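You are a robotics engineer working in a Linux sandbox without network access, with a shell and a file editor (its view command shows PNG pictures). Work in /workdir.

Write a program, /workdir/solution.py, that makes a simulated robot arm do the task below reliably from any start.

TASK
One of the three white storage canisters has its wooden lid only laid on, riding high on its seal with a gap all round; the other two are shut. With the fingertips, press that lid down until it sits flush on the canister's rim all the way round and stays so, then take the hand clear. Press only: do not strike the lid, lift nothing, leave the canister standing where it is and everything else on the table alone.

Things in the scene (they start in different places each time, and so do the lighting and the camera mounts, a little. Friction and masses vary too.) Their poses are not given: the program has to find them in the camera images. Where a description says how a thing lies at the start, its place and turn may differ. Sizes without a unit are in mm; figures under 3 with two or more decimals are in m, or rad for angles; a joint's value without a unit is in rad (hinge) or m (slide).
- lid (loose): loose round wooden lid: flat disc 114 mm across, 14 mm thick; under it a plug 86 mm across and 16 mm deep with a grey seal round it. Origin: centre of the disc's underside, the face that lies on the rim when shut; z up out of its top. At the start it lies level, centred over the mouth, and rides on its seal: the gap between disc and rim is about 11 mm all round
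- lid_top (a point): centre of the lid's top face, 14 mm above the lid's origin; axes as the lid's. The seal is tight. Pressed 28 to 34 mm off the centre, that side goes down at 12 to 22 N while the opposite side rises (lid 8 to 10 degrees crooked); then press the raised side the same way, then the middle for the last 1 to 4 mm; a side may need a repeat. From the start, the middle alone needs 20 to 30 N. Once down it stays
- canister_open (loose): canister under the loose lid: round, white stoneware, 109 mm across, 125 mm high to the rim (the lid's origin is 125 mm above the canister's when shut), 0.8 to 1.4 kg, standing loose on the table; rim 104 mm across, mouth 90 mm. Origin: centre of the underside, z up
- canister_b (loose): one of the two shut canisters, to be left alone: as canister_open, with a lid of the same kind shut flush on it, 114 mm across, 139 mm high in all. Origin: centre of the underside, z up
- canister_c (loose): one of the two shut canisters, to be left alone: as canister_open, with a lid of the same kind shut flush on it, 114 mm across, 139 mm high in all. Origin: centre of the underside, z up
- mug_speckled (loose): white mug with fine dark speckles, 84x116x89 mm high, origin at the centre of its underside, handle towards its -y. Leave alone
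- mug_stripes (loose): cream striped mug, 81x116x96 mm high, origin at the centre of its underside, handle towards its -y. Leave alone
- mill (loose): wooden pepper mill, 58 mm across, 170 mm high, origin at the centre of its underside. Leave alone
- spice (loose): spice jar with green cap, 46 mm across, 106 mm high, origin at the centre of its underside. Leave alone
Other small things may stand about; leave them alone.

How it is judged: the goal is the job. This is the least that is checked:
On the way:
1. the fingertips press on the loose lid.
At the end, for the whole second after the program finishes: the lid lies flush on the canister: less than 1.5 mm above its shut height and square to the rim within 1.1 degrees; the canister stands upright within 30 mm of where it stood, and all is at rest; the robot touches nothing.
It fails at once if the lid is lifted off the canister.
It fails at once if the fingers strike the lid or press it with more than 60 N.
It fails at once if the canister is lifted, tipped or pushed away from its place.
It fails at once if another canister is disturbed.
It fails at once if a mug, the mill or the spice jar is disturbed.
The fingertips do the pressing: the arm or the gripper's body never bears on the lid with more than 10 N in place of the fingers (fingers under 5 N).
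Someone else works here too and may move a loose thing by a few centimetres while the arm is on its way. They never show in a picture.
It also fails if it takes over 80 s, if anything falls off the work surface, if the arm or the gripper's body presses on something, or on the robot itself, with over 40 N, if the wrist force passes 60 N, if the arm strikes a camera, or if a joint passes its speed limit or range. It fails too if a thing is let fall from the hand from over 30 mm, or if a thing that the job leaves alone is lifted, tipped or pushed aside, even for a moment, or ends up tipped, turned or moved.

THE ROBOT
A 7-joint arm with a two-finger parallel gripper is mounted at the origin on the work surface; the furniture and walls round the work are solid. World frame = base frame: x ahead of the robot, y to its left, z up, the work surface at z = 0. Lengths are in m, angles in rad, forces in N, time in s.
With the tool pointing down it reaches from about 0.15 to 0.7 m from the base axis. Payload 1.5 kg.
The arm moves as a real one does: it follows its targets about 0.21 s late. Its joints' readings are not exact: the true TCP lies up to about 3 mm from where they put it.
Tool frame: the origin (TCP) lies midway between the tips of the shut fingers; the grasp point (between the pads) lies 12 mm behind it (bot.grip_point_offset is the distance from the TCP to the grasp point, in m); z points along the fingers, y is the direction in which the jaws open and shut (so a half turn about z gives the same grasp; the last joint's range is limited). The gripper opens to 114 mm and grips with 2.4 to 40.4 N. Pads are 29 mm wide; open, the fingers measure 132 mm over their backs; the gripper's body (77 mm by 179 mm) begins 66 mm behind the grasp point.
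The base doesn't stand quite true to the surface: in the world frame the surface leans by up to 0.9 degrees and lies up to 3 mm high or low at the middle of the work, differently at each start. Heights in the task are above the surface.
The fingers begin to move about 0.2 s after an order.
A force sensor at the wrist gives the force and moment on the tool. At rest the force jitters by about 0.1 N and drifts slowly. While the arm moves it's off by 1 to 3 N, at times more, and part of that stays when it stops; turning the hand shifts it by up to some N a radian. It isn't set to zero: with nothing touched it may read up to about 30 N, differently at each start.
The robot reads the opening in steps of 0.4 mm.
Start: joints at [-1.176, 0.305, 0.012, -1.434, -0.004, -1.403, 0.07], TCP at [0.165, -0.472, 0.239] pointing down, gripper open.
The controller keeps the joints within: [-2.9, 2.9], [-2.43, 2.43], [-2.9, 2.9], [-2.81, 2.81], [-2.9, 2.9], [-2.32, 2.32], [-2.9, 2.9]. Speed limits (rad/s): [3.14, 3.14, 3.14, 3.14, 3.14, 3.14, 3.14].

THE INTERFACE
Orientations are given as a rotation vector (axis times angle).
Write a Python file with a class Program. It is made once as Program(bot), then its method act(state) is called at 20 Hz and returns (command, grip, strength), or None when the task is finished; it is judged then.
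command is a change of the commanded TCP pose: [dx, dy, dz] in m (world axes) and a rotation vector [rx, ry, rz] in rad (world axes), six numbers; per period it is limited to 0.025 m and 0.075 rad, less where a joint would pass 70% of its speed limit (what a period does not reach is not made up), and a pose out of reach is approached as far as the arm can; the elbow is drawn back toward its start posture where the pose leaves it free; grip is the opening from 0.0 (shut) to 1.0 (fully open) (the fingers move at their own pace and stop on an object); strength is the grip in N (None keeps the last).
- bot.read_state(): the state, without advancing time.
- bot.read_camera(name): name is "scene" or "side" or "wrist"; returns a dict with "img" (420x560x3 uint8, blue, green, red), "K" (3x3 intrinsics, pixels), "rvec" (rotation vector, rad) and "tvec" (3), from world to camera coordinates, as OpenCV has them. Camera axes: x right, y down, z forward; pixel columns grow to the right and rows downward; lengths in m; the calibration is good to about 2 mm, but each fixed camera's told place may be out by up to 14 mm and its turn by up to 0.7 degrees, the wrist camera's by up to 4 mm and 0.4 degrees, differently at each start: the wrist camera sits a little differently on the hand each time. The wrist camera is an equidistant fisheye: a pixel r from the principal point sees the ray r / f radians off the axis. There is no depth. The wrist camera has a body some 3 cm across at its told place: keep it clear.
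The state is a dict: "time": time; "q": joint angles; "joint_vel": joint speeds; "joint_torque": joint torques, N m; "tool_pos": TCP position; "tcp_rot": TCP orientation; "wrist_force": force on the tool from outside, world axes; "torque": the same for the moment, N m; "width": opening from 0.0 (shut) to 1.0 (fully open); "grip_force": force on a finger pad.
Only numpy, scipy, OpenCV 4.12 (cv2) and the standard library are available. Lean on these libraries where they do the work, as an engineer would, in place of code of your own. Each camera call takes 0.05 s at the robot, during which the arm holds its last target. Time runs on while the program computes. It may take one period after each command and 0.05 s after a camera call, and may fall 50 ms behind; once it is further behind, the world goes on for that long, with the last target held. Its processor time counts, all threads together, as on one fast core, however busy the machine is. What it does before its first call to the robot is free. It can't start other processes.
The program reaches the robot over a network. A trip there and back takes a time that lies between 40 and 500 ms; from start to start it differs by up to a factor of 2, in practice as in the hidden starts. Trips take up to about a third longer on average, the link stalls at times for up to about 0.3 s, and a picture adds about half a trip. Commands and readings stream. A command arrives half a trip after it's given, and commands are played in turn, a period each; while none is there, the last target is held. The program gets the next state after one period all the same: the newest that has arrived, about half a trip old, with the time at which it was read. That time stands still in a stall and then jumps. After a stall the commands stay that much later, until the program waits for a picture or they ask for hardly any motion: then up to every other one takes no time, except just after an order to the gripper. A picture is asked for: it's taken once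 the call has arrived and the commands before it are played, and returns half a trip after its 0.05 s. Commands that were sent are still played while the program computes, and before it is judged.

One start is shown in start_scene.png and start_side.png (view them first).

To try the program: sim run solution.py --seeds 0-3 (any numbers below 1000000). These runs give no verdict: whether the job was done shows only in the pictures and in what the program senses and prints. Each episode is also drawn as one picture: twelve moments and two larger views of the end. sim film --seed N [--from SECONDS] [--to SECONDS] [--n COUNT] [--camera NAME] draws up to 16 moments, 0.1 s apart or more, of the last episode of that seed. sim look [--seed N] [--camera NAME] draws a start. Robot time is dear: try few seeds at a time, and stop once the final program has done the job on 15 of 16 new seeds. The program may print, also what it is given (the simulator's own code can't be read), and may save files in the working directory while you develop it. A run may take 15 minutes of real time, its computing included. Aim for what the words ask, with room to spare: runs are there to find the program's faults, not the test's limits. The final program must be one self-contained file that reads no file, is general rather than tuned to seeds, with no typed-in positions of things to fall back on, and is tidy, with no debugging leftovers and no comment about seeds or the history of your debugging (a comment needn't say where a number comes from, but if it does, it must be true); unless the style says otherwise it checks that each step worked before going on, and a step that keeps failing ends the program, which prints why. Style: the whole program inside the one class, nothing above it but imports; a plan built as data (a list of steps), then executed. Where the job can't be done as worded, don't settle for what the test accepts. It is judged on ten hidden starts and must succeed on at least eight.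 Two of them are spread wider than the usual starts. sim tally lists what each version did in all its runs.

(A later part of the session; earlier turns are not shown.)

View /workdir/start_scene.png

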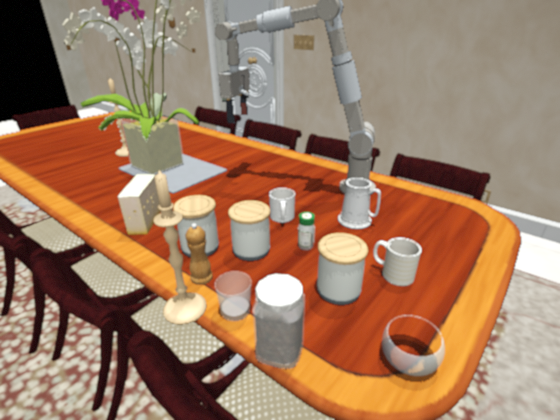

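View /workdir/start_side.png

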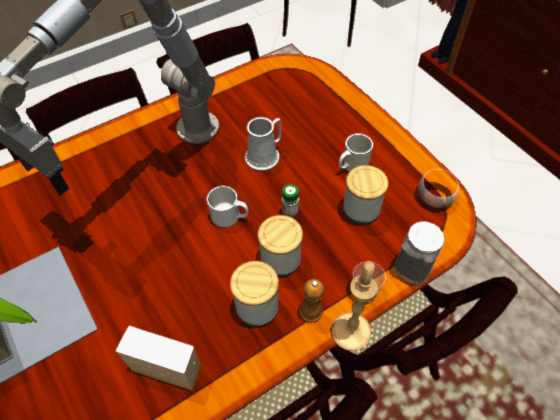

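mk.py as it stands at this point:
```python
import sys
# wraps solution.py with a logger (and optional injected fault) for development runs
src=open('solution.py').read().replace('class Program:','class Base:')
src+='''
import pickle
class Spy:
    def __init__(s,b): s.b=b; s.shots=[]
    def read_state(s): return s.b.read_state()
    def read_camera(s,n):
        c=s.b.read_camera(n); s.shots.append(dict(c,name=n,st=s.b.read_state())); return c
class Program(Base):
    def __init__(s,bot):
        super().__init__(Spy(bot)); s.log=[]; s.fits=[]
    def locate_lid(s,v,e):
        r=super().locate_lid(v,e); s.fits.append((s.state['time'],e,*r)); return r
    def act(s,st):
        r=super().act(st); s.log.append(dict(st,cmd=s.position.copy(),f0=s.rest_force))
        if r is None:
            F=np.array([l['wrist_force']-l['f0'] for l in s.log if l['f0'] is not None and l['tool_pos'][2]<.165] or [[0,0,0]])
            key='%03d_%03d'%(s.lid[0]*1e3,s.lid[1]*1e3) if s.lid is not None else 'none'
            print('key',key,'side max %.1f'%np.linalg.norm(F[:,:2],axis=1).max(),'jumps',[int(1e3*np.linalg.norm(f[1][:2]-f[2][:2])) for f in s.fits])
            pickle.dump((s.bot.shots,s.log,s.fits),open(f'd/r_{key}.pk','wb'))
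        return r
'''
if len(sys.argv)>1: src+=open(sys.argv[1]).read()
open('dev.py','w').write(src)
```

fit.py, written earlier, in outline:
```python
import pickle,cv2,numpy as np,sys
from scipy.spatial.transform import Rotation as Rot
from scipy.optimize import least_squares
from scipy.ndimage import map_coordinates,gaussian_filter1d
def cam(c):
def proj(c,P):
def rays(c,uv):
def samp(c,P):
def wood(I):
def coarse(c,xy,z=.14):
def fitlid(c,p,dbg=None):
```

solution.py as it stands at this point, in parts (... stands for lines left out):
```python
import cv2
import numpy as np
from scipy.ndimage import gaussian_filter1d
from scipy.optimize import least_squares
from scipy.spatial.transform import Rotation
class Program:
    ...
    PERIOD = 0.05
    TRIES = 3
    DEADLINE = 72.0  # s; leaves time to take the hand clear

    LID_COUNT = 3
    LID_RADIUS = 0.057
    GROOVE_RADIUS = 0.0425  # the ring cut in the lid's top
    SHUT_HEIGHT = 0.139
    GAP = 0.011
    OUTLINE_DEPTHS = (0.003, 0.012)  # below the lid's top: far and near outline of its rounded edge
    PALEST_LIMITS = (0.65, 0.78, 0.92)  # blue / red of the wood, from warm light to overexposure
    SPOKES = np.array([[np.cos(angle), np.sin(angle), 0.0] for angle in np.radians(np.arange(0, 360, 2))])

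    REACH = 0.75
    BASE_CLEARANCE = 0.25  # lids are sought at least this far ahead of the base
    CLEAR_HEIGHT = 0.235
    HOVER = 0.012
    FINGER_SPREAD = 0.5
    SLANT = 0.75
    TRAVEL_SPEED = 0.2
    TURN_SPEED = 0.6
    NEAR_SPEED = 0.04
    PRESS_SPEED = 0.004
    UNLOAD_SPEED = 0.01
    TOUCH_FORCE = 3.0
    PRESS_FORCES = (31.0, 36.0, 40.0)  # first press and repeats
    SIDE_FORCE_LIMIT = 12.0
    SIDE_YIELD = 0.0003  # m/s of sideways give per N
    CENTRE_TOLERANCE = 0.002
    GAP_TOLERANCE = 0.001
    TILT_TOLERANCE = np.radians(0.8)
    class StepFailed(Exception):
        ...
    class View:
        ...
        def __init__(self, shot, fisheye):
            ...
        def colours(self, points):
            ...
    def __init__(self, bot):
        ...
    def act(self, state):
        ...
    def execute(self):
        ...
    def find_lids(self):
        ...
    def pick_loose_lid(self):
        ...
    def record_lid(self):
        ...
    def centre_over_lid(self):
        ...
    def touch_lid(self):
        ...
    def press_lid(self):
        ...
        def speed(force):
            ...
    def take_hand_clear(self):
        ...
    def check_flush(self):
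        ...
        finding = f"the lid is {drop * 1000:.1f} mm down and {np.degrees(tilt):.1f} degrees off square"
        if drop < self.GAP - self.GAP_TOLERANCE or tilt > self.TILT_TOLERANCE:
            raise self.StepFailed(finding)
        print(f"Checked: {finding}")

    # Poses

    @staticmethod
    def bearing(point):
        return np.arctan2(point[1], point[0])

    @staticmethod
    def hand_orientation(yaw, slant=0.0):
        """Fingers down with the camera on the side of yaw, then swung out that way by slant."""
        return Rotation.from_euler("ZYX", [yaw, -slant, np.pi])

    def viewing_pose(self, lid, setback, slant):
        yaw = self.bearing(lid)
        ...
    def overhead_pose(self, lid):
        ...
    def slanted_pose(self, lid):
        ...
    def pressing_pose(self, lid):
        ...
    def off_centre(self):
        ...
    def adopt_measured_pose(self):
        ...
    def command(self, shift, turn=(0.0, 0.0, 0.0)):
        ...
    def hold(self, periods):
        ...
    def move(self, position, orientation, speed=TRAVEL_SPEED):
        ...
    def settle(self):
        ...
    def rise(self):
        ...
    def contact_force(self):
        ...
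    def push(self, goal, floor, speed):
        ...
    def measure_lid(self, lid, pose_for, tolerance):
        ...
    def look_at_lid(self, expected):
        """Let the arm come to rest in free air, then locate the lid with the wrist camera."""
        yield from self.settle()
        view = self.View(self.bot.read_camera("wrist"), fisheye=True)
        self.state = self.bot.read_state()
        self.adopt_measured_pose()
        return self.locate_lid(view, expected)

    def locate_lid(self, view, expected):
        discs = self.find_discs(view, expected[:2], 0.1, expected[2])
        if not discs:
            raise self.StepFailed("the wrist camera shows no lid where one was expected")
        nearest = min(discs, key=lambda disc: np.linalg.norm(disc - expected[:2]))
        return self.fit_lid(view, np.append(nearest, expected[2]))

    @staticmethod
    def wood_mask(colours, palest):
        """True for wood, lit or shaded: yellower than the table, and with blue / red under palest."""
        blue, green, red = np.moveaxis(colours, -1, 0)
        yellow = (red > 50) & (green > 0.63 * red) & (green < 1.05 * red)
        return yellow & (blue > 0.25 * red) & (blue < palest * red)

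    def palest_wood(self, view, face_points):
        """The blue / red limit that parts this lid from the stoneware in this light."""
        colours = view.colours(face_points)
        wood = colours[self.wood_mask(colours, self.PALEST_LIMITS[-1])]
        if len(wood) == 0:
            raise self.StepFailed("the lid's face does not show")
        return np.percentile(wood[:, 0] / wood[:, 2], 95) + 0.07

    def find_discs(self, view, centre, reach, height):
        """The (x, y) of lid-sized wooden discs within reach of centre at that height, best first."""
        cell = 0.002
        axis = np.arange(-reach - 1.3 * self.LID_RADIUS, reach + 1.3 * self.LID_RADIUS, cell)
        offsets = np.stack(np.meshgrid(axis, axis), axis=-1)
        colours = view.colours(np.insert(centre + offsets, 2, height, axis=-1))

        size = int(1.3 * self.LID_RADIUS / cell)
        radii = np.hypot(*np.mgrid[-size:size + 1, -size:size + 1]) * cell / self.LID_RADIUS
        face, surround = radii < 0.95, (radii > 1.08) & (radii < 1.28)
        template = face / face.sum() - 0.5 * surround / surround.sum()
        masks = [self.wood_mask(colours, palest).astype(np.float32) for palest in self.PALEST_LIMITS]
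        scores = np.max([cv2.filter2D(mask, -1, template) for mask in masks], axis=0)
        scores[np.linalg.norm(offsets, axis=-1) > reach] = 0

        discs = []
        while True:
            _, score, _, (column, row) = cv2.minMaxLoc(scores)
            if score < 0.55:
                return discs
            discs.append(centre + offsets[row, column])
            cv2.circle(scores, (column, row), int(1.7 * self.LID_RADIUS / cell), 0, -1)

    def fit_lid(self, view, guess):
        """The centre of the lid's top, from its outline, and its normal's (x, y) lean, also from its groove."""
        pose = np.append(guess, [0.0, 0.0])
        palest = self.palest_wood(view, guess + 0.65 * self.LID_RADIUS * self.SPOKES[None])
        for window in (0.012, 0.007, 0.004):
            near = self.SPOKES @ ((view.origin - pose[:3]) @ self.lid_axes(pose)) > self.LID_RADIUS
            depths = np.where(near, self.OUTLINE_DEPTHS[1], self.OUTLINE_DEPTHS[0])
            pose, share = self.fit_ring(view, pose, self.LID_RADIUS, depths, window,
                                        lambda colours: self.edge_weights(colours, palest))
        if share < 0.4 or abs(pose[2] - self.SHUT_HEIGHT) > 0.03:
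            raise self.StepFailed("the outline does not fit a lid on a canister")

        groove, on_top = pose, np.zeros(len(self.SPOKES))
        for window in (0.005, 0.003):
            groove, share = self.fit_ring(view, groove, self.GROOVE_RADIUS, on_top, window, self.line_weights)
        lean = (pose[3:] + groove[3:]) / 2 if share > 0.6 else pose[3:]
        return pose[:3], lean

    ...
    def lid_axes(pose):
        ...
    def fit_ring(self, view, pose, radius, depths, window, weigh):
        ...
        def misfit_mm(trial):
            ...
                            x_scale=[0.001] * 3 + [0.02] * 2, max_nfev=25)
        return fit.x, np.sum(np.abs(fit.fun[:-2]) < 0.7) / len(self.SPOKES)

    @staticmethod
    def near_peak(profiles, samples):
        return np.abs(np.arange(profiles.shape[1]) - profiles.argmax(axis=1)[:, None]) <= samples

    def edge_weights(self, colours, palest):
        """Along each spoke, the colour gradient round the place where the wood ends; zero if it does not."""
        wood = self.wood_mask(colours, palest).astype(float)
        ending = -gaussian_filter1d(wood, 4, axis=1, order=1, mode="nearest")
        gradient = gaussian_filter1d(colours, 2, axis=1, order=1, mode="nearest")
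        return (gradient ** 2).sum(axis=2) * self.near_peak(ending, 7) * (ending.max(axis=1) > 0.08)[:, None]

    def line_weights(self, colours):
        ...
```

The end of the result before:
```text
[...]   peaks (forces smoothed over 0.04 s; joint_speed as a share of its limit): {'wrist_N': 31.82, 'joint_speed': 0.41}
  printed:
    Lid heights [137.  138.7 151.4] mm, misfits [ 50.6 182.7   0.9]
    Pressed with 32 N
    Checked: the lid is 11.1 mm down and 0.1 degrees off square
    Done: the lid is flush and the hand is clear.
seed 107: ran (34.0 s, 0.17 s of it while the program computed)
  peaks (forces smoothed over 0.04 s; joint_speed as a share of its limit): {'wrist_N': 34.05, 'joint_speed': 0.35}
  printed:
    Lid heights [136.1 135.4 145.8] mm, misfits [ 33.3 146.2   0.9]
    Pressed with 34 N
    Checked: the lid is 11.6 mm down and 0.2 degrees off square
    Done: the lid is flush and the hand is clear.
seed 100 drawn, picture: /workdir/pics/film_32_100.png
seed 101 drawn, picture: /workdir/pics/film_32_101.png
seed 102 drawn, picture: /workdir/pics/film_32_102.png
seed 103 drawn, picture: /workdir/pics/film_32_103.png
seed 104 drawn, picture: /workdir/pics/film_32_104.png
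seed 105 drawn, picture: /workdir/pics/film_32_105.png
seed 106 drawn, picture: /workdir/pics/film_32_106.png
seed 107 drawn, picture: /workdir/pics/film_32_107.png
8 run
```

```bash
cd /workdir; python3 mk.py; sim run dev.py --seeds 103-103; cat > an5.py <<'E'
import pickle,numpy as np,glob,os,cv2
np.set_printoptions(suppress=True,linewidth=200)
f=max(glob.glob('d/r_*'),key=os.path.getmtime)
S,log,fits=pickle.load(open(f,'rb')); W=[c for c in S if c['name']=='wrist']
for c,(t,e,p,l) in zip(W,fits): print(round(t,1),(p*1e3).round(1),np.degrees(l).round(1),(c['st']['tool_pos']*1e3).round(1),c['st']['q'].round(2))
I=[c['img'] for c in W[3:12]]
while len(I)%3:I.append(I[0]*0)
cv2.imwrite('m.png',np.vstack([np.hstack(I[i:i+3]) for i in range(0,len(I),3)]))
for l in [l for l in log if l['f0'] is not None][:800:8]: print(round(l['time'],2),(l['cmd']*1e3).round(1),(l['tool_pos']*1e3).round(1),(l['wrist_force']-l['f0']).round(1))
E
python3 an5.py
```

View /workdir/m.png

View /workdir/pics/film_32_103.png

```text
seed 103: ran (65.09 s, 0.27 s of it while the program computed)
  peaks (forces smoothed over 0.04 s; joint_speed as a share of its limit): {'wrist_N': 37.38, 'joint_speed': 0.46}
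  printed:
    Lid heights [134.6 134.4 145.4] mm, misfits [ 25.7 120.8   1.3]
    Pressed with 32 N
    check_flush failed: the lid is 11.8 mm down and 2.2 degrees off square
    Pressed with 37 N
    Checked: the lid is 10.8 mm down and 0.0 degrees off square
    Done: the lid is flush and the hand is clear.
    key 576_316 side max 5.3 jumps [13, 15, 30, 1, 2, 0, 0, 2, 4, 0, 0, 3]
seed 103 drawn, picture: /workdir/pics/film_33_103.png
1 run
3.8 [ 614.1 -250.3  134.6] [-1. -0.] [ 559.9 -227.8  237. ] [-0.47  0.52  0.25 -1.11 -0.13 -1.52  0.14]
6.0 [512.5 -54.8 134.4] [-1.3  0.4] [456.1 -40.5 234.9] [-0.15  0.19  0.17 -1.59 -0.03 -1.36  0.11]
9.0 [575.2 316.1 145.4] [ 0.6 -0.6] [516.4 314.3 235.1] [ 0.44  0.53  0.28 -1.11 -0.14 -1.52  0.15]
11.2 [576.5 316.4 143.2] [0.4 0.8] [461.3 253.6 235. ] [ 0.59 -0.06  0.02 -2.12 -0.22 -0.33  0.28]
13.6 [574.  316.5 146.1] [-1.1 -0.2] [576.8 316.2 235. ] [ 0.49  0.69  0.15 -0.84 -0.1  -1.62  0.1 ]
16.6 [574.3 316.5 146.1] [-1.9  0.3] [573.7 316.7 158.1] [ 0.5   0.7   0.11 -1.03 -0.07 -1.42  0.09]
20.6 [574.3 316.5 145.8] [-1.7  0.6] [573.7 316.7 146.3] [ 0.51  0.7   0.1  -1.05 -0.07 -1.39  0.09]
36.8 [577.2 316.5 131.4] [-0.7 -1. ] [460.5 253.6 235. ] [ 0.68 -0.05 -0.07 -2.12 -0.23 -0.33  0.3 ]
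40.4 [573.1 319.  135.1] [-0.4  0.3] [577.3 316.8 235.1] [ 0.52  0.7   0.08 -0.82 -0.05 -1.62  1.14]
43.7 [573.3 318.9 135.2] [0.2 1.9] [572.9 318.8 148.9] [ 0.52  0.71  0.09 -1.04 -0.06 -1.4   1.15]
48.0 [573.7 318.7 135.1] [0.1 1.6] [573.  318.7 135.9] [ 0.51  0.71  0.09 -1.07 -0.06 -1.37  1.16]
63.6 [576.1 316.1 132.5] [0.4 0.8] [460.  255.5 235.6] [ 0.67 -0.05 -0.06 -2.12 -0.23 -0.33  0.29]
16.81 [573.7 316.7 157.9] [573.6 316.7 158.1] [-0.2 -0.  -0.1]
17.21 [573.7 316.7 156.3] [573.7 316.7 158. ] [0.1 0.2 0. ]
17.61 [573.7 316.7 154.7] [573.7 316.7 156.5] [-0.1 -0.2  0.2]
18.01 [573.7 316.7 153.1] [573.7 316.7 154.9] [ 0.1  0.4 -0. ]
18.41 [573.7 316.7 152.3] [573.7 316.7 153.3] [ 0.2  0.4 -0. ]
18.82 [573.7 316.7 150.7] [573.7 316.7 152.6] [-0.1 -0.1 -0.1]
19.22 [573.7 316.7 149.1] [573.7 316.7 151.2] [-0.3  0.5 -0. ]
19.6 [573.7 316.7 147.5] [573.7 316.7 149.7] [-0.3  0.1  0.2]
20.02 [573.7 316.7 145.9] [573.7 316.7 148. ] [ 0.1  0.3 -0.1]
20.41 [573.7 316.7 144.3] [573.7 316.7 146.9] [-0.3 -0.   1.4]
21.23 [573.6 316.7 142.7] [573.7 316.7 146.2] [-0.2  0.4  7.2]
21.62 [573.6 316.7 141.1] [573.7 316.7 146. ] [-0.8  0.   8.7]
22.02 [573.5 316.7 139.5] [573.8 316.7 145.4] [-1.2 -0.4 10.4]
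22.42 [573.3 316.7 137.9] [573.8 316.7 143.8] [-1.5 -0.2  8.3]
22.82 [573.2 316.7 136.3] [573.8 316.6 139.3] [-0.2  0.5  5. ]
23.23 [573.2 316.8 134.7] [573.8 316.7 137.2] [-0.3  0.6  4.6]
23.62 [573.1 316.8 133.1] [573.8 316.6 136. ] [-0.3  0.2  6.6]
24.01 [573.1 316.8 131.5] [573.8 316.7 135.9] [-0.7  0.6  9.5]
24.43 [573.  316.9 129.9] [573.8 316.7 135.8] [-1.2  0.2 13.5]
24.82 [572.8 316.9 128.3] [573.8 316.7 135.7] [-2.7 -0.4 17.9]
25.23 [572.4 316.8 127. ] [573.8 316.7 135.6] [-3.1 -1.4 22.7]
25.62 [572.  316.6 126.3] [573.8 316.7 135.6] [-3.8 -0.9 25.7]
26.02 [571.5 316.5 125.6] [573.8 316.7 135.6] [-3.7 -1.1 26. ]
26.42 [571.1 316.4 125. ] [573.8 316.7 135.5] [-4.  -1.1 26.4]
26.82 [570.6 316.3 124.4] [573.8 316.7 135.5] [-4.1 -1.2 26.1]
27.21 [570.1 316.2 123.8] [573.8 316.7 135.6] [-4.2 -1.2 26.6]
27.62 [569.6 316.  123.2] [573.8 316.7 135.6] [-4.1 -1.  26.6]
28.02 [569.2 315.9 122.6] [573.8 316.7 135.5] [-4.  -1.  27.5]
28.43 [568.7 315.8 122. ] [573.8 316.7 135.5] [-3.6 -0.8 28.1]
28.82 [568.3 315.7 121.4] [573.8 316.7 135.5] [-3.2 -1.2 28.8]
29.22 [567.9 315.6 120.8] [573.8 316.6 135.5] [-3.3 -1.  29.6]
29.62 [567.5 315.4 120.2] [573.7 316.7 135.5] [-3.2 -0.8 30.3]
30.02 [567.3 315.4 119.9] [573.8 316.7 135.5] [-3.3 -0.6 31.3]
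30.42 [567.4 315.4 120.1] [573.8 316.6 135.5] [-3.3 -0.8 31.5]
30.82 [568.4 315.6 123. ] [573.7 316.6 135.5] [-3.2 -0.9 31.6]
31.23 [570.3 316.  128. ] [573.7 316.6 135.7] [-1.3 -0.1 23.3]
31.62 [572.2 316.3 133.4] [573.7 316.6 135.7] [-0.2  0.8 18.1]
32.02 [573.6 316.6 137. ] [573.7 316.6 135.8] [ 0.6  1.1 10.5]
32.42 [573.7 316.6 137.5] [573.7 316.6 135.9] [1.2 0.9 5.1]
32.82 [573.7 316.6 161.1] [573.3 316.4 136.1] [2.  1.2 1.1]
33.23 [573.7 316.6 206.2] [572.8 316.4 153.3] [-0.4  1.2 -0.4]
33.62 [573.7 316.6 234.5] [574.  316.8 200.9] [-0.3  0.3  0.1]
34.02 [573.7 316.6 235. ] [573.9 316.7 231.6] [0.2 0.  0.1]
34.42 [571.8 315.6 235. ] [573.7 316.6 235. ] [-0.2  0.2 -0.4]
34.81 [536.4 295.9 235. ] [573.2 317.1 235.9] [0.2 0.3 0.4]
35.22 [486.  267.9 235. ] [543.1 299.8 237.5] [ 0.5  0.9 -0.1]
35.62 [460.5 253.7 235. ] [493.7 272.2 237.8] [-0.5  0.6  0. ]
36.02 [460.5 253.7 235. ] [464.1 251.5 237. ] [ 0.6  0.2 -0.3]
36.42 [460.5 253.7 235. ] [460.9 252.6 235.2] [-0.3  0.6 -0. ]
37.15 [460.5 253.6 235. ] [460.4 253.8 235. ] [-0.2  0.2 -0.1]
37.55 [468.8 258.  235. ] [460.4 253.8 235. ] [-0.5  0.3 -0.2]
37.94 [493.2 271.2 235. ] [466.2 257.4 235.1] [-0.2  0.5  0. ]
38.34 [525.  288.3 235. ] [489.8 269.7 235.6] [-0.6 -0.5 -1.1]
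38.75 [555.  304.5 235. ] [520.  291.8 236. ] [0.3 0.3 0.6]
39.15 [574.4 314.9 235. ] [550.6 308.7 235.9] [ 0.2  0.3 -0.6]
39.54 [577.2 316.5 235. ] [571.9 316.3 235.3] [-0.5 -0.2 -0.7]
39.95 [577.2 316.5 235. ] [577.  317.7 235.4] [ 0.6 -0.  -0.1]
40.71 [577. 317. 229.] [577.4 316.8 235. ] [ 0.3  0.1 -0.6]
41.12 [576.1 317.4 211. ] [577.9 317.4 229. ] [ 0.7 -0.1 -0.4]
41.52 [575.  318.  187.7] [576.4 317.4 211.4] [ 0.7 -0.  -0.8]
41.91 [573.9 318.6 165.6] [575.  318.1 190.9] [ 0.4 -0.5  1.1]
42.3 [573.2 318.9 151.3] [574.5 317.7 171.8] [ 0.4 -0.4 -0.2]
42.7 [573.1 319.  149.2] [573.1 318.7 154.2] [ 0.7  0.  -0.3]
43.12 [573.1 319.  149.2] [573.  318.4 149.5] [ 0.7 -0.4 -0.2]
43.77 [572.9 318.8 148.9] [572.9 318.7 148.9] [ 0.8  0.1 -0.1]
44.26 [572.9 318.8 147.5] [572.9 318.8 148.8] [-0.1 -0.1 -0.2]
44.65 [572.9 318.8 145.9] [572.9 318.7 147.8] [-0.5  0.1 -0.1]
45.05 [572.9 318.8 144.3] [572.9 318.7 146.6] [-0.5  0.2 -0.3]
45.46 [572.9 318.8 142.7] [573.  318.8 145.4] [-0.5 -0.1  0.1]
45.85 [572.9 318.8 141.1] [572.9 318.8 143.7] [-0.3  0.2 -0. ]
46.25 [572.9 318.8 139.5] [572.9 318.7 141.7] [-0.5  0.1 -0.1]
46.65 [572.9 318.8 137.9] [572.9 318.7 140.1] [-0.   0.2 -0.3]
47.06 [572.9 318.8 136.3] [572.9 318.7 138.4] [-0.2  0.1 -0.3]
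47.46 [572.9 318.8 134.7] [572.9 318.7 136.8] [ 0.1  0.1 -0.4]
47.86 [572.9 318.8 133.1] [572.9 318.7 136. ] [-0.5 -0.   2.3]
48.61 [572.8 318.7 131.5] [572.9 318.7 135.9] [-1.1 -0.4  7.8]
49.0 [572.6 318.7 129.9] [572.9 318.7 135.9] [-1.9 -0.8 11.7]
49.41 [572.3 318.5 128.3] [573.  318.7 135.7] [-3.  -1.2 16.8]
49.78 [571.8 318.3 126.7] [573.  318.7 135.7] [-4.2 -2.  20.7]
50.21 [571.4 318.1 125.5] [573.  318.7 135.6] [-4.3 -1.9 22.9]
50.59 [570.9 317.9 124.1] [572.9 318.7 135.6] [-4.5 -1.6 24.9]
51.01 [570.5 317.8 122.9] [572.9 318.7 135.5] [-3.9 -1.3 27.1]
51.41 [569.9 317.6 121.9] [572.9 318.7 135.5] [-4.7 -1.5 27.8]
51.81 [569.4 317.4 121. ] [572.9 318.7 135.5] [-4.9 -1.4 28.8]
52.18 [568.8 317.3 120.2] [572.9 318.7 135.5] [-4.7 -1.2 29.9]
52.6 [568.2 317.2 119.5] [573.  318.6 135.5] [-4.4 -0.4 31. ]
53.01 [567.7 317.2 118.9] [573.1 318.5 135.6] [-3.7 -0.2 31.5]
53.4 [567.2 317.1 118.3] [573.1 318.5 135.6] [-3.7 -0.4 32.2]
53.81 [566.8 317.1 117.7] [573.  318.5 135.6] [-3.9 -0.4 33. ]
54.21 [566.4 317.1 117.1] [573.  318.5 135.6] [-3.4 -0.1 33.8]
54.61 [566.  317.  116.5] [573.  318.5 135.6] [-3.7 -0.2 34.6]
55.01 [565.6 317.  115.9] [573.  318.5 135.6] [-3.5 -0.2 35.8]
55.41 [565.3 317.  115.5] [573.  318.5 135.7] [-3.5 -0.1 36.3]
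55.81 [565.3 317.  115.5] [573.  318.5 135.7] [-3.4 -0.4 37. ]
56.2 [565.8 317.1 117.1] [573.  318.4 135.7] [-3.4  0.1 36.6]
56.61 [567.3 317.4 121.2] [573.  318.4 135.7] [-2.6  0.1 35. ]
57.01 [569.1 317.7 126.6] [572.9 318.5 135.9] [-0.8  0.1 24.4]
57.41 [571.  318.1 131.9] [572.7 318.7 135.8] [ 0.9  1.  17.8]
57.79 [572.4 318.3 136. ] [572.8 318.7 135.9] [ 0.6  0.5 10.1]
58.21 [573.  318.4 137.7] [572.9 318.7 136. ] [0.8 0.7 4. ]
```

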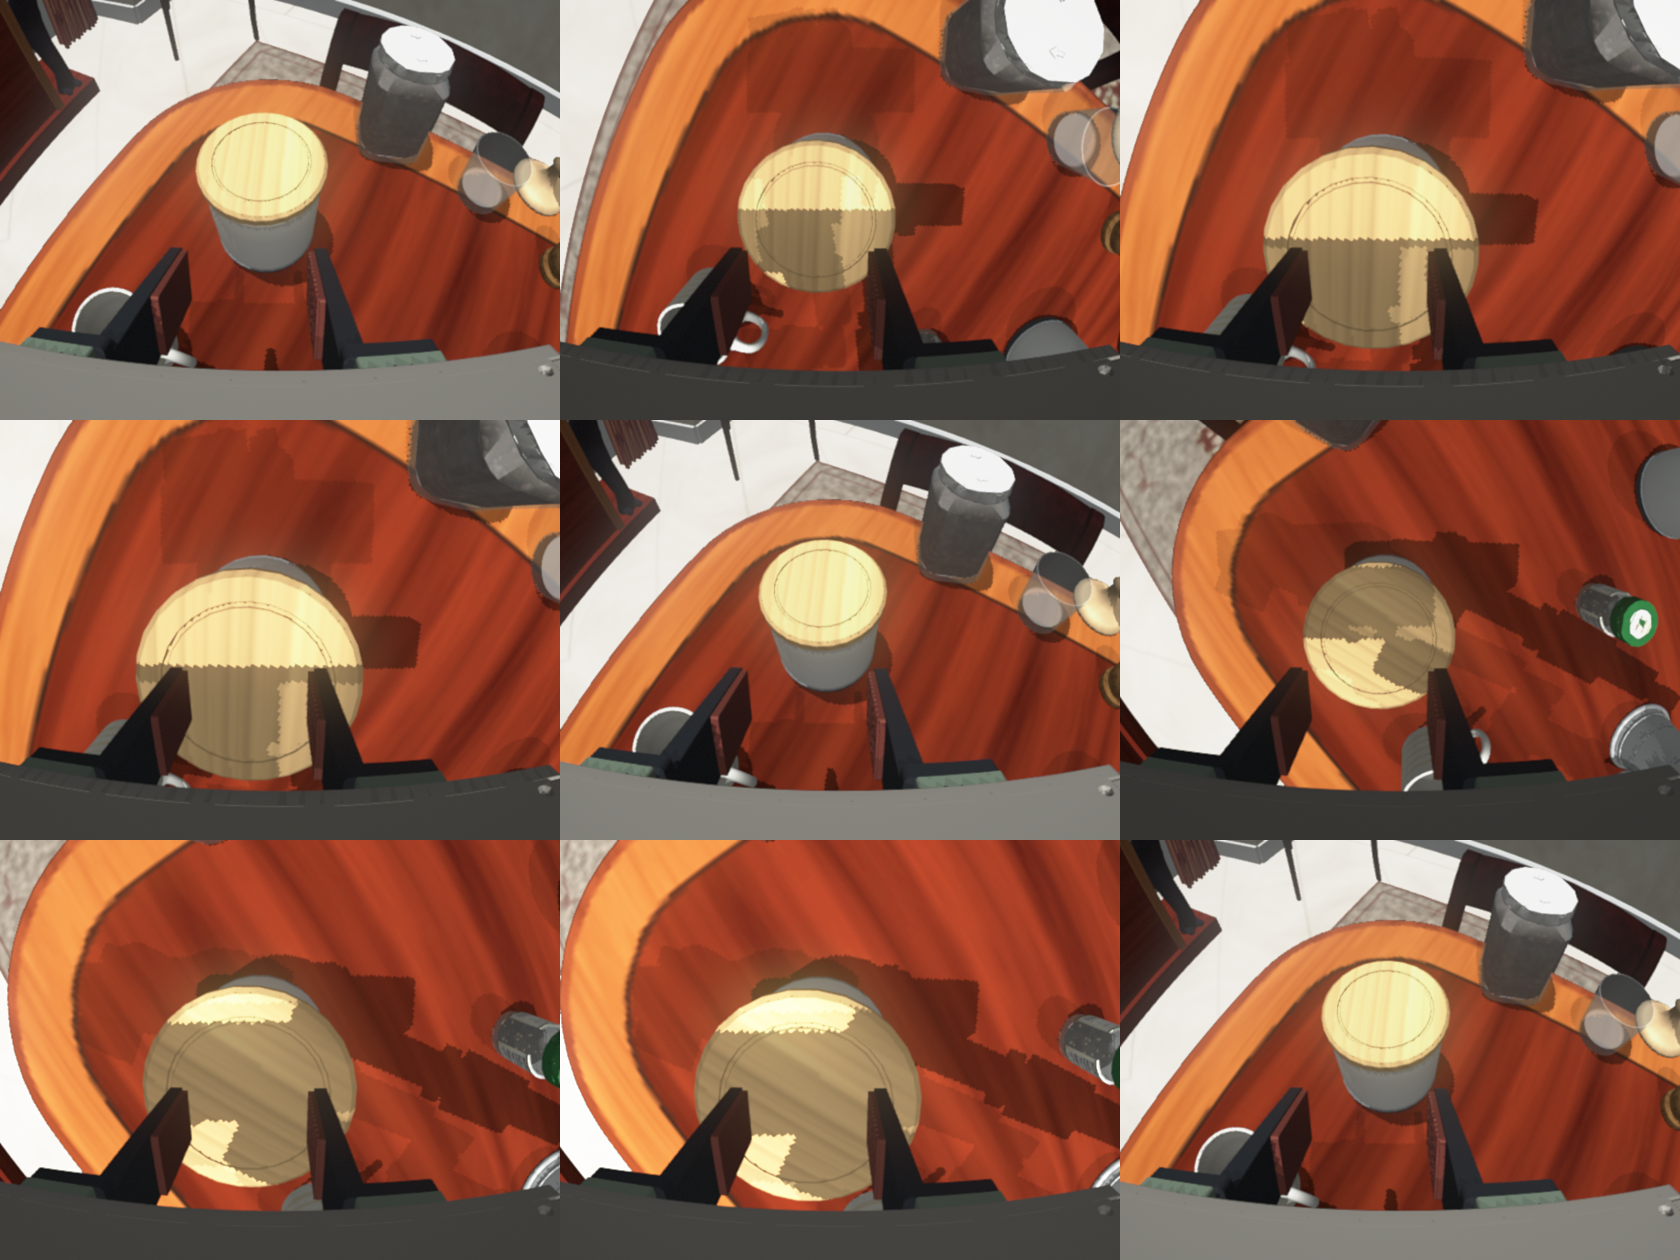

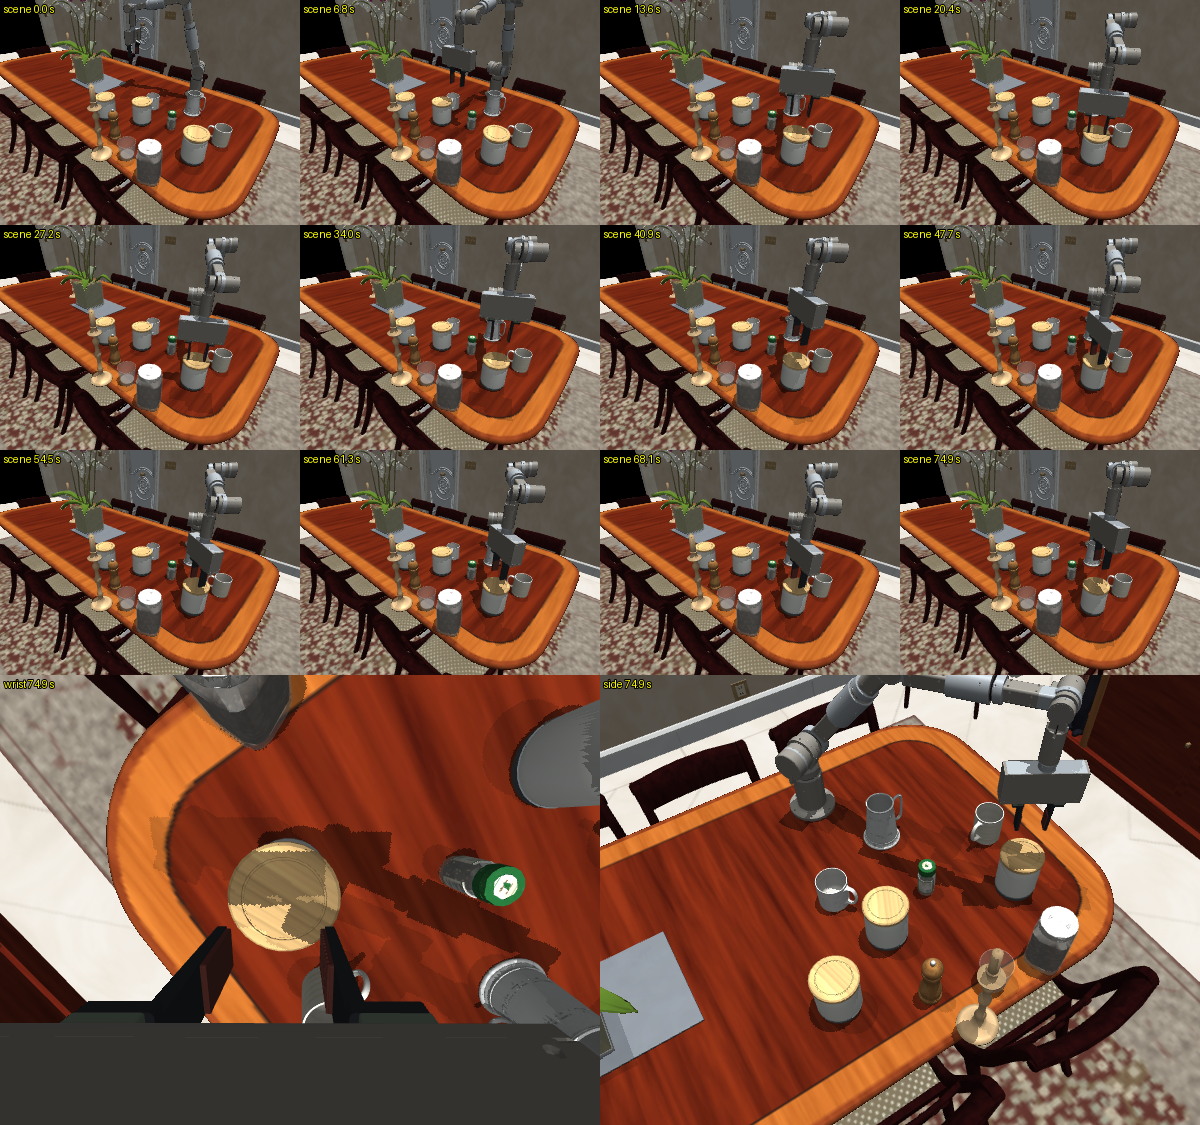

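```bash
cd /workdir; cat > an6.py <<'E'
import pickle,numpy as np,glob,cv2,sys
from solution import Program
from fit import proj
np.set_printoptions(suppress=True,linewidth=200)
class Q(Program):
    def fit_ring(s,view,pose,radius,depths,window,weigh):
        pts=s.SPOKES[:, None]*(radius+np.arange(-window,window,0.00025))[:,None];pts[...,2]=-depths[:,None];pts=pts@s.lid_axes(pose).T+pose[:3]
        w=weigh(view.colours(pts));ok=w.sum(1)>0;s.E.append((w[ok,:,None]*pts[ok]).sum(1)/w[ok].sum(1)[:,None])
        r=super().fit_ring(view,pose,radius,depths,window,weigh); print('  ',(r[0]*([1e3]*3+[57.3]*2)).round(1),round(r[1],2)); return r
    def palest_wood(s,*a):
        s.pw=super().palest_wood(*a); print(s.pw); return s.pw
P=Q(None);T=[];M=[]
S,log,fits=pickle.load(open('d/r_576_316.pk','rb')); W=[c for c in S if c['name']=='wrist']
for i in (3,7,11,10):
    P.E=[];c=W[i];p,l=P.locate_lid(P.View(c,True),fits[i][1]);k=4 if i!=10 else 2
    im=cv2.resize(c['img'],None,fx=k,fy=k,interpolation=cv2.INTER_CUBIC); m=np.uint8(P.wood_mask(im.astype('f'),P.pw)[...,None]*[255]*3) if 0 else np.uint8(P.wood_mask(im.astype('f'),P.pw))[...,None].repeat(3,2)*255
    for u in proj(c,np.r_[P.E[2],P.E[4]]): cv2.circle(im,tuple((u*k+k/2).astype(int)),1,(255,0,0),-1)
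    u,v=(proj(c,p)*k).astype(int);T.append(im[v-260:v+300,u-290:u+290]);M.append(m[v-260:v+300,u-290:u+290])
cv2.imwrite('m.png',np.vstack([np.hstack(T),np.hstack(M)]))
E
python3 an6.py
```

View /workdir/m.png

```text
0.83483666
   [576.5 316.4 143.3  -0.4   0. ] 0.77
   [576.5 316.4 143.2  -0.4  -0. ] 0.8
   [576.5 316.4 143.2  -0.4  -0. ] 0.81
   [578.2 317.6 141.4   1.3   1.4] 0.8
   [577.9 317.6 141.8   1.2   1.7] 0.82
0.8308285
   [577.3 316.7 131.2  -3.7  -3. ] 0.62
   [577.2 316.5 131.4  -3.3  -3.4] 0.61
   [577.2 316.5 131.4  -3.1  -3.5] 0.63
   [577.9 317.4 131.    1.4   1.7] 0.81
   [577.9 317.3 131.    1.6   1.6] 0.81
0.8396805
   [576.4 316.2 132.1  -0.8  -0.5] 0.72
   [576.3 316.1 132.3  -0.6  -0.2] 0.77
   [576.1 316.1 132.5  -0.5  -0.1] 0.78
   [577.9 317.4 130.9   1.3   1.8] 0.81
   [577.9 317.4 131.    1.4   1.7] 0.82
0.85599375
   [573.7 318.6 135.    0.2  -0.2] 0.64
   [573.7 318.7 135.1   0.2  -0.1] 0.65
   [573.7 318.7 135.1   0.1  -0.1] 0.65
   [573.2 320.7 134.1   0.    3.3] 0.57
   [573.2 320.7 133.9   0.1   3.2] 0.67
```

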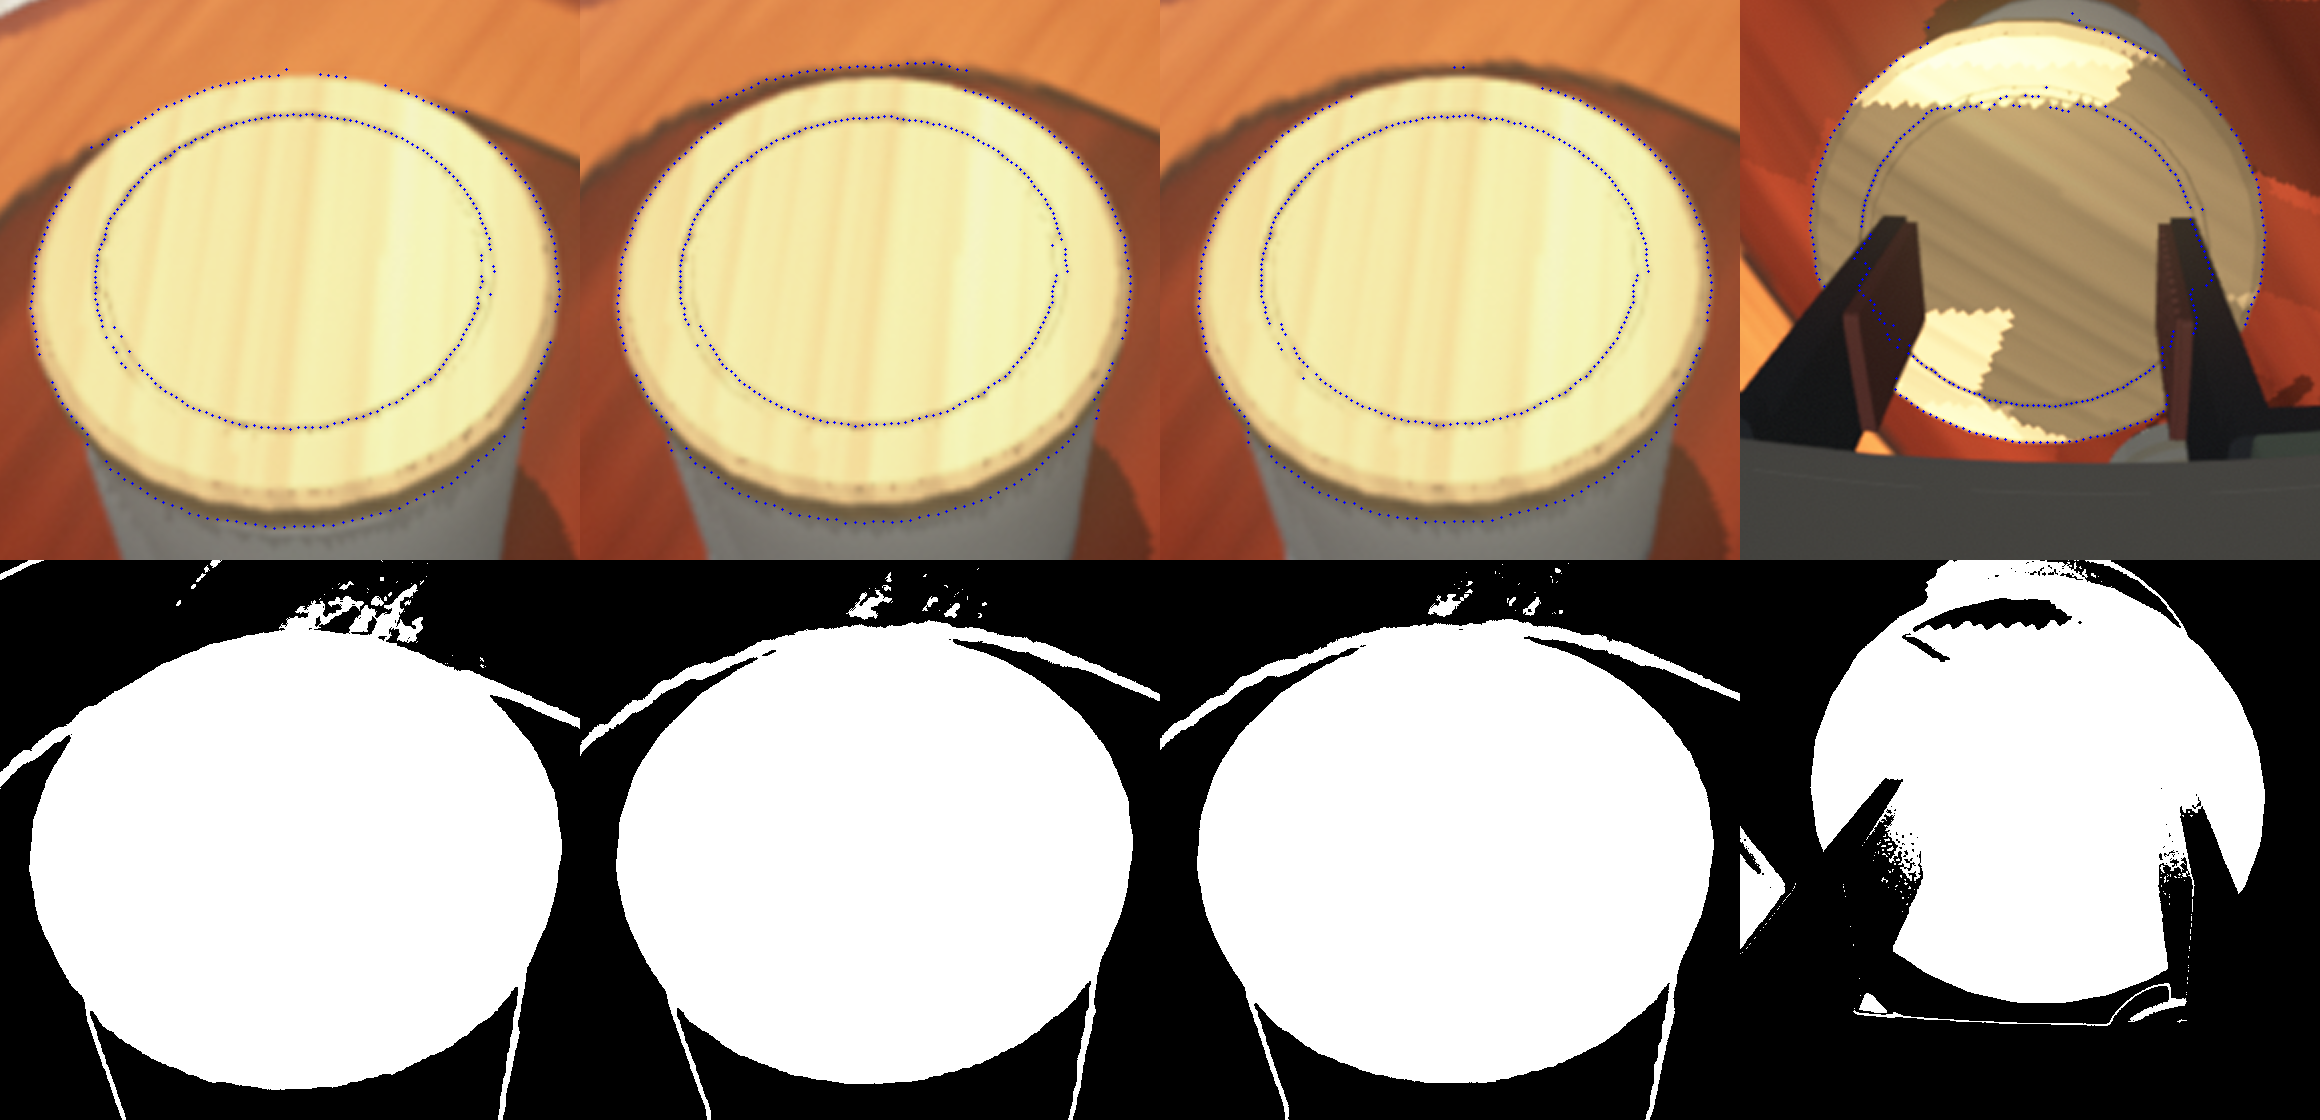

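```bash
cd /workdir; cp solution.py old.py; python3 - <<'E'
s=open('solution.py').read()
def rep(a,b):
    global s
    assert s.count(a)==1,a
    s=s.replace(a,b)
i=s.index("    def locate_lid("); j=s.index("    def find_discs")
s=s[:i]+'''    def locate_lid(self, view, expected):
        """The centre of the lid's top, from its outline, and its normal's (x, y) lean, also from its groove."""
        discs = self.find_discs(view, expected[:2], 0.1, expected[2])
        if not discs:
            raise self.StepFailed("the wrist camera shows no lid where one was expected")
        nearest = np.append(min(discs, key=lambda disc: np.linalg.norm(disc - expected[:2])), expected[2])
        limits = self.wood_limits(view, nearest)
        starts = [(nearest, (0.012, 0.007, 0.004)), (expected, (0.004, 0.003))]
        pose, share = max((self.fit_outline(view, *start, limits) for start in starts), key=lambda fit: fit[1])
        if share < 0.4 or abs(pose[2] - self.SHUT_HEIGHT) > 0.03:
            raise self.StepFailed("the outline does not fit a lid on a canister")

        groove, on_top = pose, np.zeros(len(self.SPOKES))
        for window in (0.005, 0.003):
            groove, share = self.fit_ring(view, groove, self.GROOVE_RADIUS, on_top, window, self.line_weights)
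        lean = (pose[3:] + 2 * groove[3:]) / 3 if share > 0.6 else pose[3:]
        return pose[:3], lean

    @staticmethod
    def wood_mask(colours, reddest, palest):
        """True for wood, lit or shaded: green / red over reddest, and blue / red under palest."""
        blue, green, red = np.moveaxis(colours, -1, 0)
        yellow = (red > 50) & (green > reddest * red) & (green < 1.05 * red)
        return yellow & (blue > 0.25 * red) & (blue < palest * red)

    def wood_limits(self, view, centre):
        """The limits for wood_mask that part this lid from the table and the stoneware in this light."""
        radii = self.LID_RADIUS * np.linspace(0.2, 0.85, 6)
        colours = view.colours(centre + radii[:, None, None] * self.SPOKES)
        wood = colours[self.wood_mask(colours, self.REDDEST, self.PALEST_LIMITS[-1])]
        if len(wood) == 0:
            raise self.StepFailed("the lid's face does not show")
        blue, green, red = wood.T
        return max(np.percentile(green / red, 10) - 0.08, self.REDDEST), np.percentile(blue / red, 95) + 0.07

'''+s[j:]
i=s.index("    def fit_lid("); j=s.index("    @staticmethod\n    def lid_axes")
s=s[:i]+'''    def fit_outline(self, view, centre, windows, limits):
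        """Fit the lid's outline from a first guess of its centre, in ever narrower search windows."""
        pose = np.append(centre, [0.0, 0.0])
        for window in windows:
            near = self.SPOKES @ ((view.origin - pose[:3]) @ self.lid_axes(pose)) > self.LID_RADIUS
            depths = np.where(near, self.OUTLINE_DEPTHS[1], self.OUTLINE_DEPTHS[0])
            pose, share = self.fit_ring(view, pose, self.LID_RADIUS, depths, window,
                                        lambda colours: self.edge_weights(colours, limits))
        return pose, share

'''+s[j:]
rep("masks = [self.wood_mask(colours, palest).astype(np.float32) for palest in self.PALEST_LIMITS]","masks = [np.float32(self.wood_mask(colours, self.REDDEST, palest)) for palest in self.PALEST_LIMITS]")
rep("edge_weights(self, colours, palest)","edge_weights(self, colours, limits)")
rep("self.wood_mask(colours, palest).astype(float)","self.wood_mask(colours, *limits).astype(float)")
rep("    PALEST_LIMITS =","    REDDEST = 0.63  # green / red of the wood; the table is redder\n    PALEST_LIMITS =")
open('solution.py','w').write(s)
E
cat > an7.py <<'E'
import pickle,numpy as np,glob,time,sys,importlib
from scipy.spatial.transform import Rotation
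Program=importlib.import_module(sys.argv[1]).Program
np.set_printoptions(suppress=True,linewidth=200)
P=Program(None);rng=np.random.default_rng(0);bad=0;n=0
for f in sorted(glob.glob('d/r_*')):
    S,log,fits=pickle.load(open(f,'rb')); W=[c for c in S if c['name']=='wrist']; o=[];m=[];t=time.process_time()
    for c,ft in [(min(W,key=lambda c:abs(c['st']['time']-ft[0])),ft) for ft in fits]:
        v=P.View(c,True);p,l=P.locate_lid(v,ft[1]);e=np.linalg.norm(p-ft[2])
        for k in range(4):
            n+=1
            try: q=P.locate_lid(v,p+rng.uniform(-1,1,3)*[.04,.04,.006])[0];e=max(e,np.linalg.norm(q-p)); bad+=np.linalg.norm(q-p)>.002
            except P.StepFailed as x: bad+=1;print(f,ft[0],x)
        m.append(e*1e3)
        if abs(Rotation.from_rotvec(c['st']['tcp_rot']).as_matrix()[2,2])<.9:o.append(np.r_[p,l])
    print(f,[((x-o[0])*([1e3]*3+[57.3]*2)).round(2).tolist()[2:] for x in o[1:]],np.round(m,1))
print(bad,n)
E
python3 an7.py solution & python3 an7.py old > o.txt; wait; cat o.txt
```

```text
d/r_465_-127.pk [[-11.26, 0.04, 0.1]] [0.2 0.1 0.2 1.1 0.2 0.1 0.  1.4]
d/r_491_122.pk [[-11.71, 0.12, 0.26]] [0.4 0.3 0.3 1.3 0.5 0.1 0.1 1.4]
d/r_527_276.pk [[-11.24, 0.17, 0.12]] [2.1 4.1 2.1 5.3 0.4 0.2 0.4 5.3]
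d/r_530_049.pk [[-11.74, 0.35, 0.07], [-12.9, 1.4, 0.34]] [0.3 0.6 1.  3.7 4.  0.4 0.2 0.2 4.9]
d/r_557_053.pk [[-11.3, 0.15, -0.14]] [0.6 1.7 1.1 1.  1.2 0.1 0.1 1. ]
d/r_559_053.pk [[-11.24, 0.36, -0.2]] [0.6 1.8 1.3 1.  1.2 0.1 0.1 1.4]
d/r_561_095.pk [[-10.59, -0.97, 0.08]] [0.4 0.4 0.3 4.6 0.3 0.1 0.1 3.3]
d/r_573_216.pk [[-11.51, 0.16, 0.07]] [0.5 0.5 0.7 1.8 0.4 0.2 0.5 1.9]
d/r_573_217.pk [[-5.52, -6.51, -1.01], [-11.54, 0.04, 0.14]] [0.6 0.4 0.6 1.5 2.4 0.6 0.4 0.5 1.7]
d/r_576_316.pk [[-11.72, -0.08, -0.17], [-11.71, -0.21, -0.06]] [0.5 0.4 1.5 2.3 0.9 0.4 0.3 5.7 0.5 0.3 0.5 5.5]
d/r_664_-03.pk [[-11.82, 0.03, -0.38]] [0.3 0.3 0.3 3.3 0.4 0.8 0.3 4.2]
d/r_667_-04.pk [[-12.47, 1.36, -0.01], [-11.12, 1.47, 0.05]] [0.3 0.3 0.3 3.5 0.8 0.8 0.3 5.5 0.4 0.3 0.3 4.3]
22 424
d/r_465_-127.pk [[-11.02, 0.08, 0.1]] [0.  0.  0.  0.3 0.  0.  0.  0.3]
d/r_491_122.pk [[-11.48, 0.1, 0.17]] [0.  0.  0.  0.1 0.  0.  0.  0. ]
d/r_527_276.pk [[-11.25, -0.05, 0.03]] [0.  0.  0.  0.1 0.  0.1 0.1 0. ]
d/r_530_049.pk [[-11.25, 0.27, 0.07], [-11.35, 0.22, 0.04]] [0. 0. 0. 0. 0. 0. 0. 0. 0.]
d/r_557_053.pk [[-11.43, -0.06, -0.12]] [0.  0.  0.1 0.  0.  0.  0.  0.1]
d/r_559_053.pk [[-11.42, 0.1, -0.2]] [0.  0.  0.1 0.  0.  0.  0.  0. ]
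d/r_561_095.pk [[-10.78, 0.13, 0.16]] [0.  0.  0.  0.1 0.  0.  0.  0.1]
d/r_573_216.pk [[-11.32, 0.17, -0.04]] [0.  0.  0.  0.4 0.  0.  0.  0.3]
d/r_573_217.pk [[-4.65, -6.42, -0.47], [-11.33, -0.04, 0.09]] [0.  0.  0.  0.  0.  0.  0.5 0.1 0. ]
d/r_576_316.pk [[-11.83, -1.14, -1.82], [-10.75, 0.03, -0.03]] [0.  0.  0.  0.  0.7 0.  0.1 1.4 0.  0.  0.5 1.3]
d/r_664_-03.pk [[-12.03, -0.24, -0.2]] [0.  0.  0.  0.  0.  0.9 0.4 0.4]
d/r_667_-04.pk [[-11.8, -0.23, 0.05], [-11.65, -0.2, -0.03]] [0.  0.  0.  0.  0.  0.9 0.4 0.2 0.1 0.1 0.1 0.1]
0 424
```

```bash
cd /workdir; sed 's/10) - 0.08, self.REDDEST/10) - 0.2, self.REDDEST/' solution.py > va.py; sed 's/max(np.percentile(green \/ red, 10) - 0.08, self.REDDEST)/0.69/' solution.py > vb.py; sed 's/max(np.percentile(green \/ red, 10) - 0.08, self.REDDEST)/0.63/' solution.py > vc.py; for v in va vb vc; do OMP_NUM_THREADS=1 python3 an7.py $v > $v.txt & done; wait; tail -n 30 v?.txt
```

```text
==> va.txt <==
d/r_465_-127.pk [[-11.02, 0.1, 0.18]] [0.1 0.  0.  0.4 0.  0.1 0.  0.4]
d/r_491_122.pk [[-11.49, 0.13, 0.28]] [0.  0.  0.  0.  0.  0.  0.  0.2]
d/r_527_276.pk [[-11.32, 0.07, 0.05]] [0.1 0.2 0.2 0.3 0.5 0.1 0.1 0.3]
d/r_530_049.pk [[-11.31, 0.41, 0.09], [-11.47, 0.41, 0.05]] [0.1 0.  0.1 0.3 0.2 0.  0.  0.  0.2]
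d/r_557_053.pk [[-11.38, 0.13, -0.15]] [0.2 0.3 0.4 0.1 0.3 0.  0.  0.2]
d/r_559_053.pk [[-11.36, 0.33, -0.2]] [0.1 0.3 0.8 0.1 0.3 0.  0.  0.4]
d/r_561_095.pk [[-10.8, 0.05, 0.25]] [0.1 0.  0.3 0.2 0.1 0.  0.  0.3]
d/r_573_216.pk [[-11.32, 0.2, 0.05]] [0.  0.  0.1 0.6 0.  0.  0.  0.5]
d/r_573_217.pk [[-4.81, -6.47, -0.68], [-11.44, 0.02, 0.16]] [0.  0.6 0.  0.8 0.3 0.  0.3 0.3 0.8]
d/r_576_316.pk [[-11.94, -0.1, -0.45], [-11.18, -0.08, -0.09]] [0.  0.1 0.3 0.4 0.1 0.  0.  2.1 0.  0.  0.7 0.9]
d/r_664_-03.pk [[-11.75, -0.05, -0.22]] [0.  0.  0.  1.  0.4 0.5 0.3 0.6]
d/r_667_-04.pk [[-11.78, 0.04, -0.14], [-11.97, -0.03, -0.03]] [0.  0.  0.  1.  0.5 0.5 0.2 0.9 0.1 0.1 0.1 1.3]
1 424

==> vb.txt <==
d/r_465_-127.pk [[-11.05, 0.08, 0.16]] [0.1 0.1 0.1 0.5 0.1 0.1 0.1 0.5]
d/r_491_122.pk [[-11.5, 0.13, 0.31]] [0.2 0.2 0.1 0.4 0.3 0.1 0.1 0.4]
d/r_527_276.pk [[-11.26, 0.07, 0.05]] [0.1 0.2 0.2 0.3 0.2 0.1 0.2 0.3]
d/r_530_049.pk [[-11.24, 0.42, 0.07], [-11.39, 0.41, 0.06]] [0.1 0.2 0.2 0.4 0.4 0.3 0.2 0.1 0.4]
d/r_557_053.pk [[-11.31, 0.15, -0.15]] [0.1 0.7 0.5 0.6 0.3 0.  0.1 0.6]
d/r_559_053.pk [[-11.38, 0.33, -0.2]] [0.3 0.7 0.5 0.6 0.4 0.  0.1 0.5]
d/r_561_095.pk [[-10.82, 0.05, 0.24]] [0.3 0.5 0.3 0.2 0.2 0.1 0.1 0.4]
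d/r_573_216.pk [[-11.37, 0.19, 0.04]] [0.3 0.3 0.4 0.6 0.2 0.1 0.1 0.5]
d/r_573_217.pk [[-4.73, -6.46, -0.75], [-11.41, 0.01, 0.18]] [0.3 0.5 0.3 0.8 0.3 0.2 0.4 0.4 0.8]
d/r_576_316.pk [[-11.47, 0.02, -0.23], [-11.19, -0.09, -0.09]] [ 0.2  0.2  0.4  2.7  0.4  0.2  0.1  1.6  0.2  0.2 15.9  0.8]
d/r_664_-03.pk [[-11.69, -0.0, -0.24]] [0.2 0.1 0.2 1.  0.3 0.6 0.2 0.6]
d/r_667_-04.pk [[-11.71, 0.08, -0.16], [-11.77, 0.02, -0.04]] [0.2 0.1 0.2 1.  0.7 0.6 0.3 0.9 0.2 0.2 0.2 1.2]
2 424

==> vc.txt <==
d/r_465_-127.pk [[-10.99, 0.11, 0.17]] [0.1 0.  0.  0.5 0.  0.1 0.  0.3]
d/r_491_122.pk [[-11.49, 0.13, 0.28]] [0.  0.  0.  0.  0.  0.  0.  0.2]
d/r_527_276.pk [[-11.26, 0.06, 0.06]] [0.3 0.  0.  0.4 0.5 0.1 0.1 0. ]
d/r_530_049.pk [[-11.17, 0.39, 0.13], [-11.33, 0.38, 0.12]] [0.1 0.  0.  0.4 0.  0.  0.  0.  0.1]
d/r_557_053.pk [[-11.38, 0.13, -0.15]] [0.2 0.2 0.4 0.1 0.1 0.  0.  0.2]
d/r_559_053.pk [[-11.36, 0.33, -0.2]] [0.3 0.2 0.8 0.1 0.2 0.  0.  0.4]
d/r_561_095.pk [[-10.69, 0.09, 0.24]] [0.1 0.  0.3 0.  0.1 0.  0.  0.2]
d/r_573_216.pk [[-11.3, 0.21, 0.05]] [0.  0.  0.1 0.5 0.  0.  0.  0.2]
d/r_573_217.pk [[-4.67, -6.45, -0.66], [-11.36, 0.02, 0.18]] [0.  0.6 0.  0.8 0.  0.  0.3 0.3 0.6]
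d/r_576_316.pk [[-11.83, -0.64, -1.26], [-10.8, 0.08, -0.02]] [0.  0.1 0.  0.  0.1 0.  0.  1.4 0.  0.  0.7 1.2]
d/r_664_-03.pk [[-11.65, -0.01, -0.28]] [0.  0.  0.  0.  0.4 0.5 0.3 0.5]
d/r_667_-04.pk [[-11.58, 0.04, -0.1], [-11.65, -0.01, -0.04]] [0.  0.  0.  0.  0.5 0.5 0.2 0.3 0.1 0.1 0.1 0. ]
0 424
```

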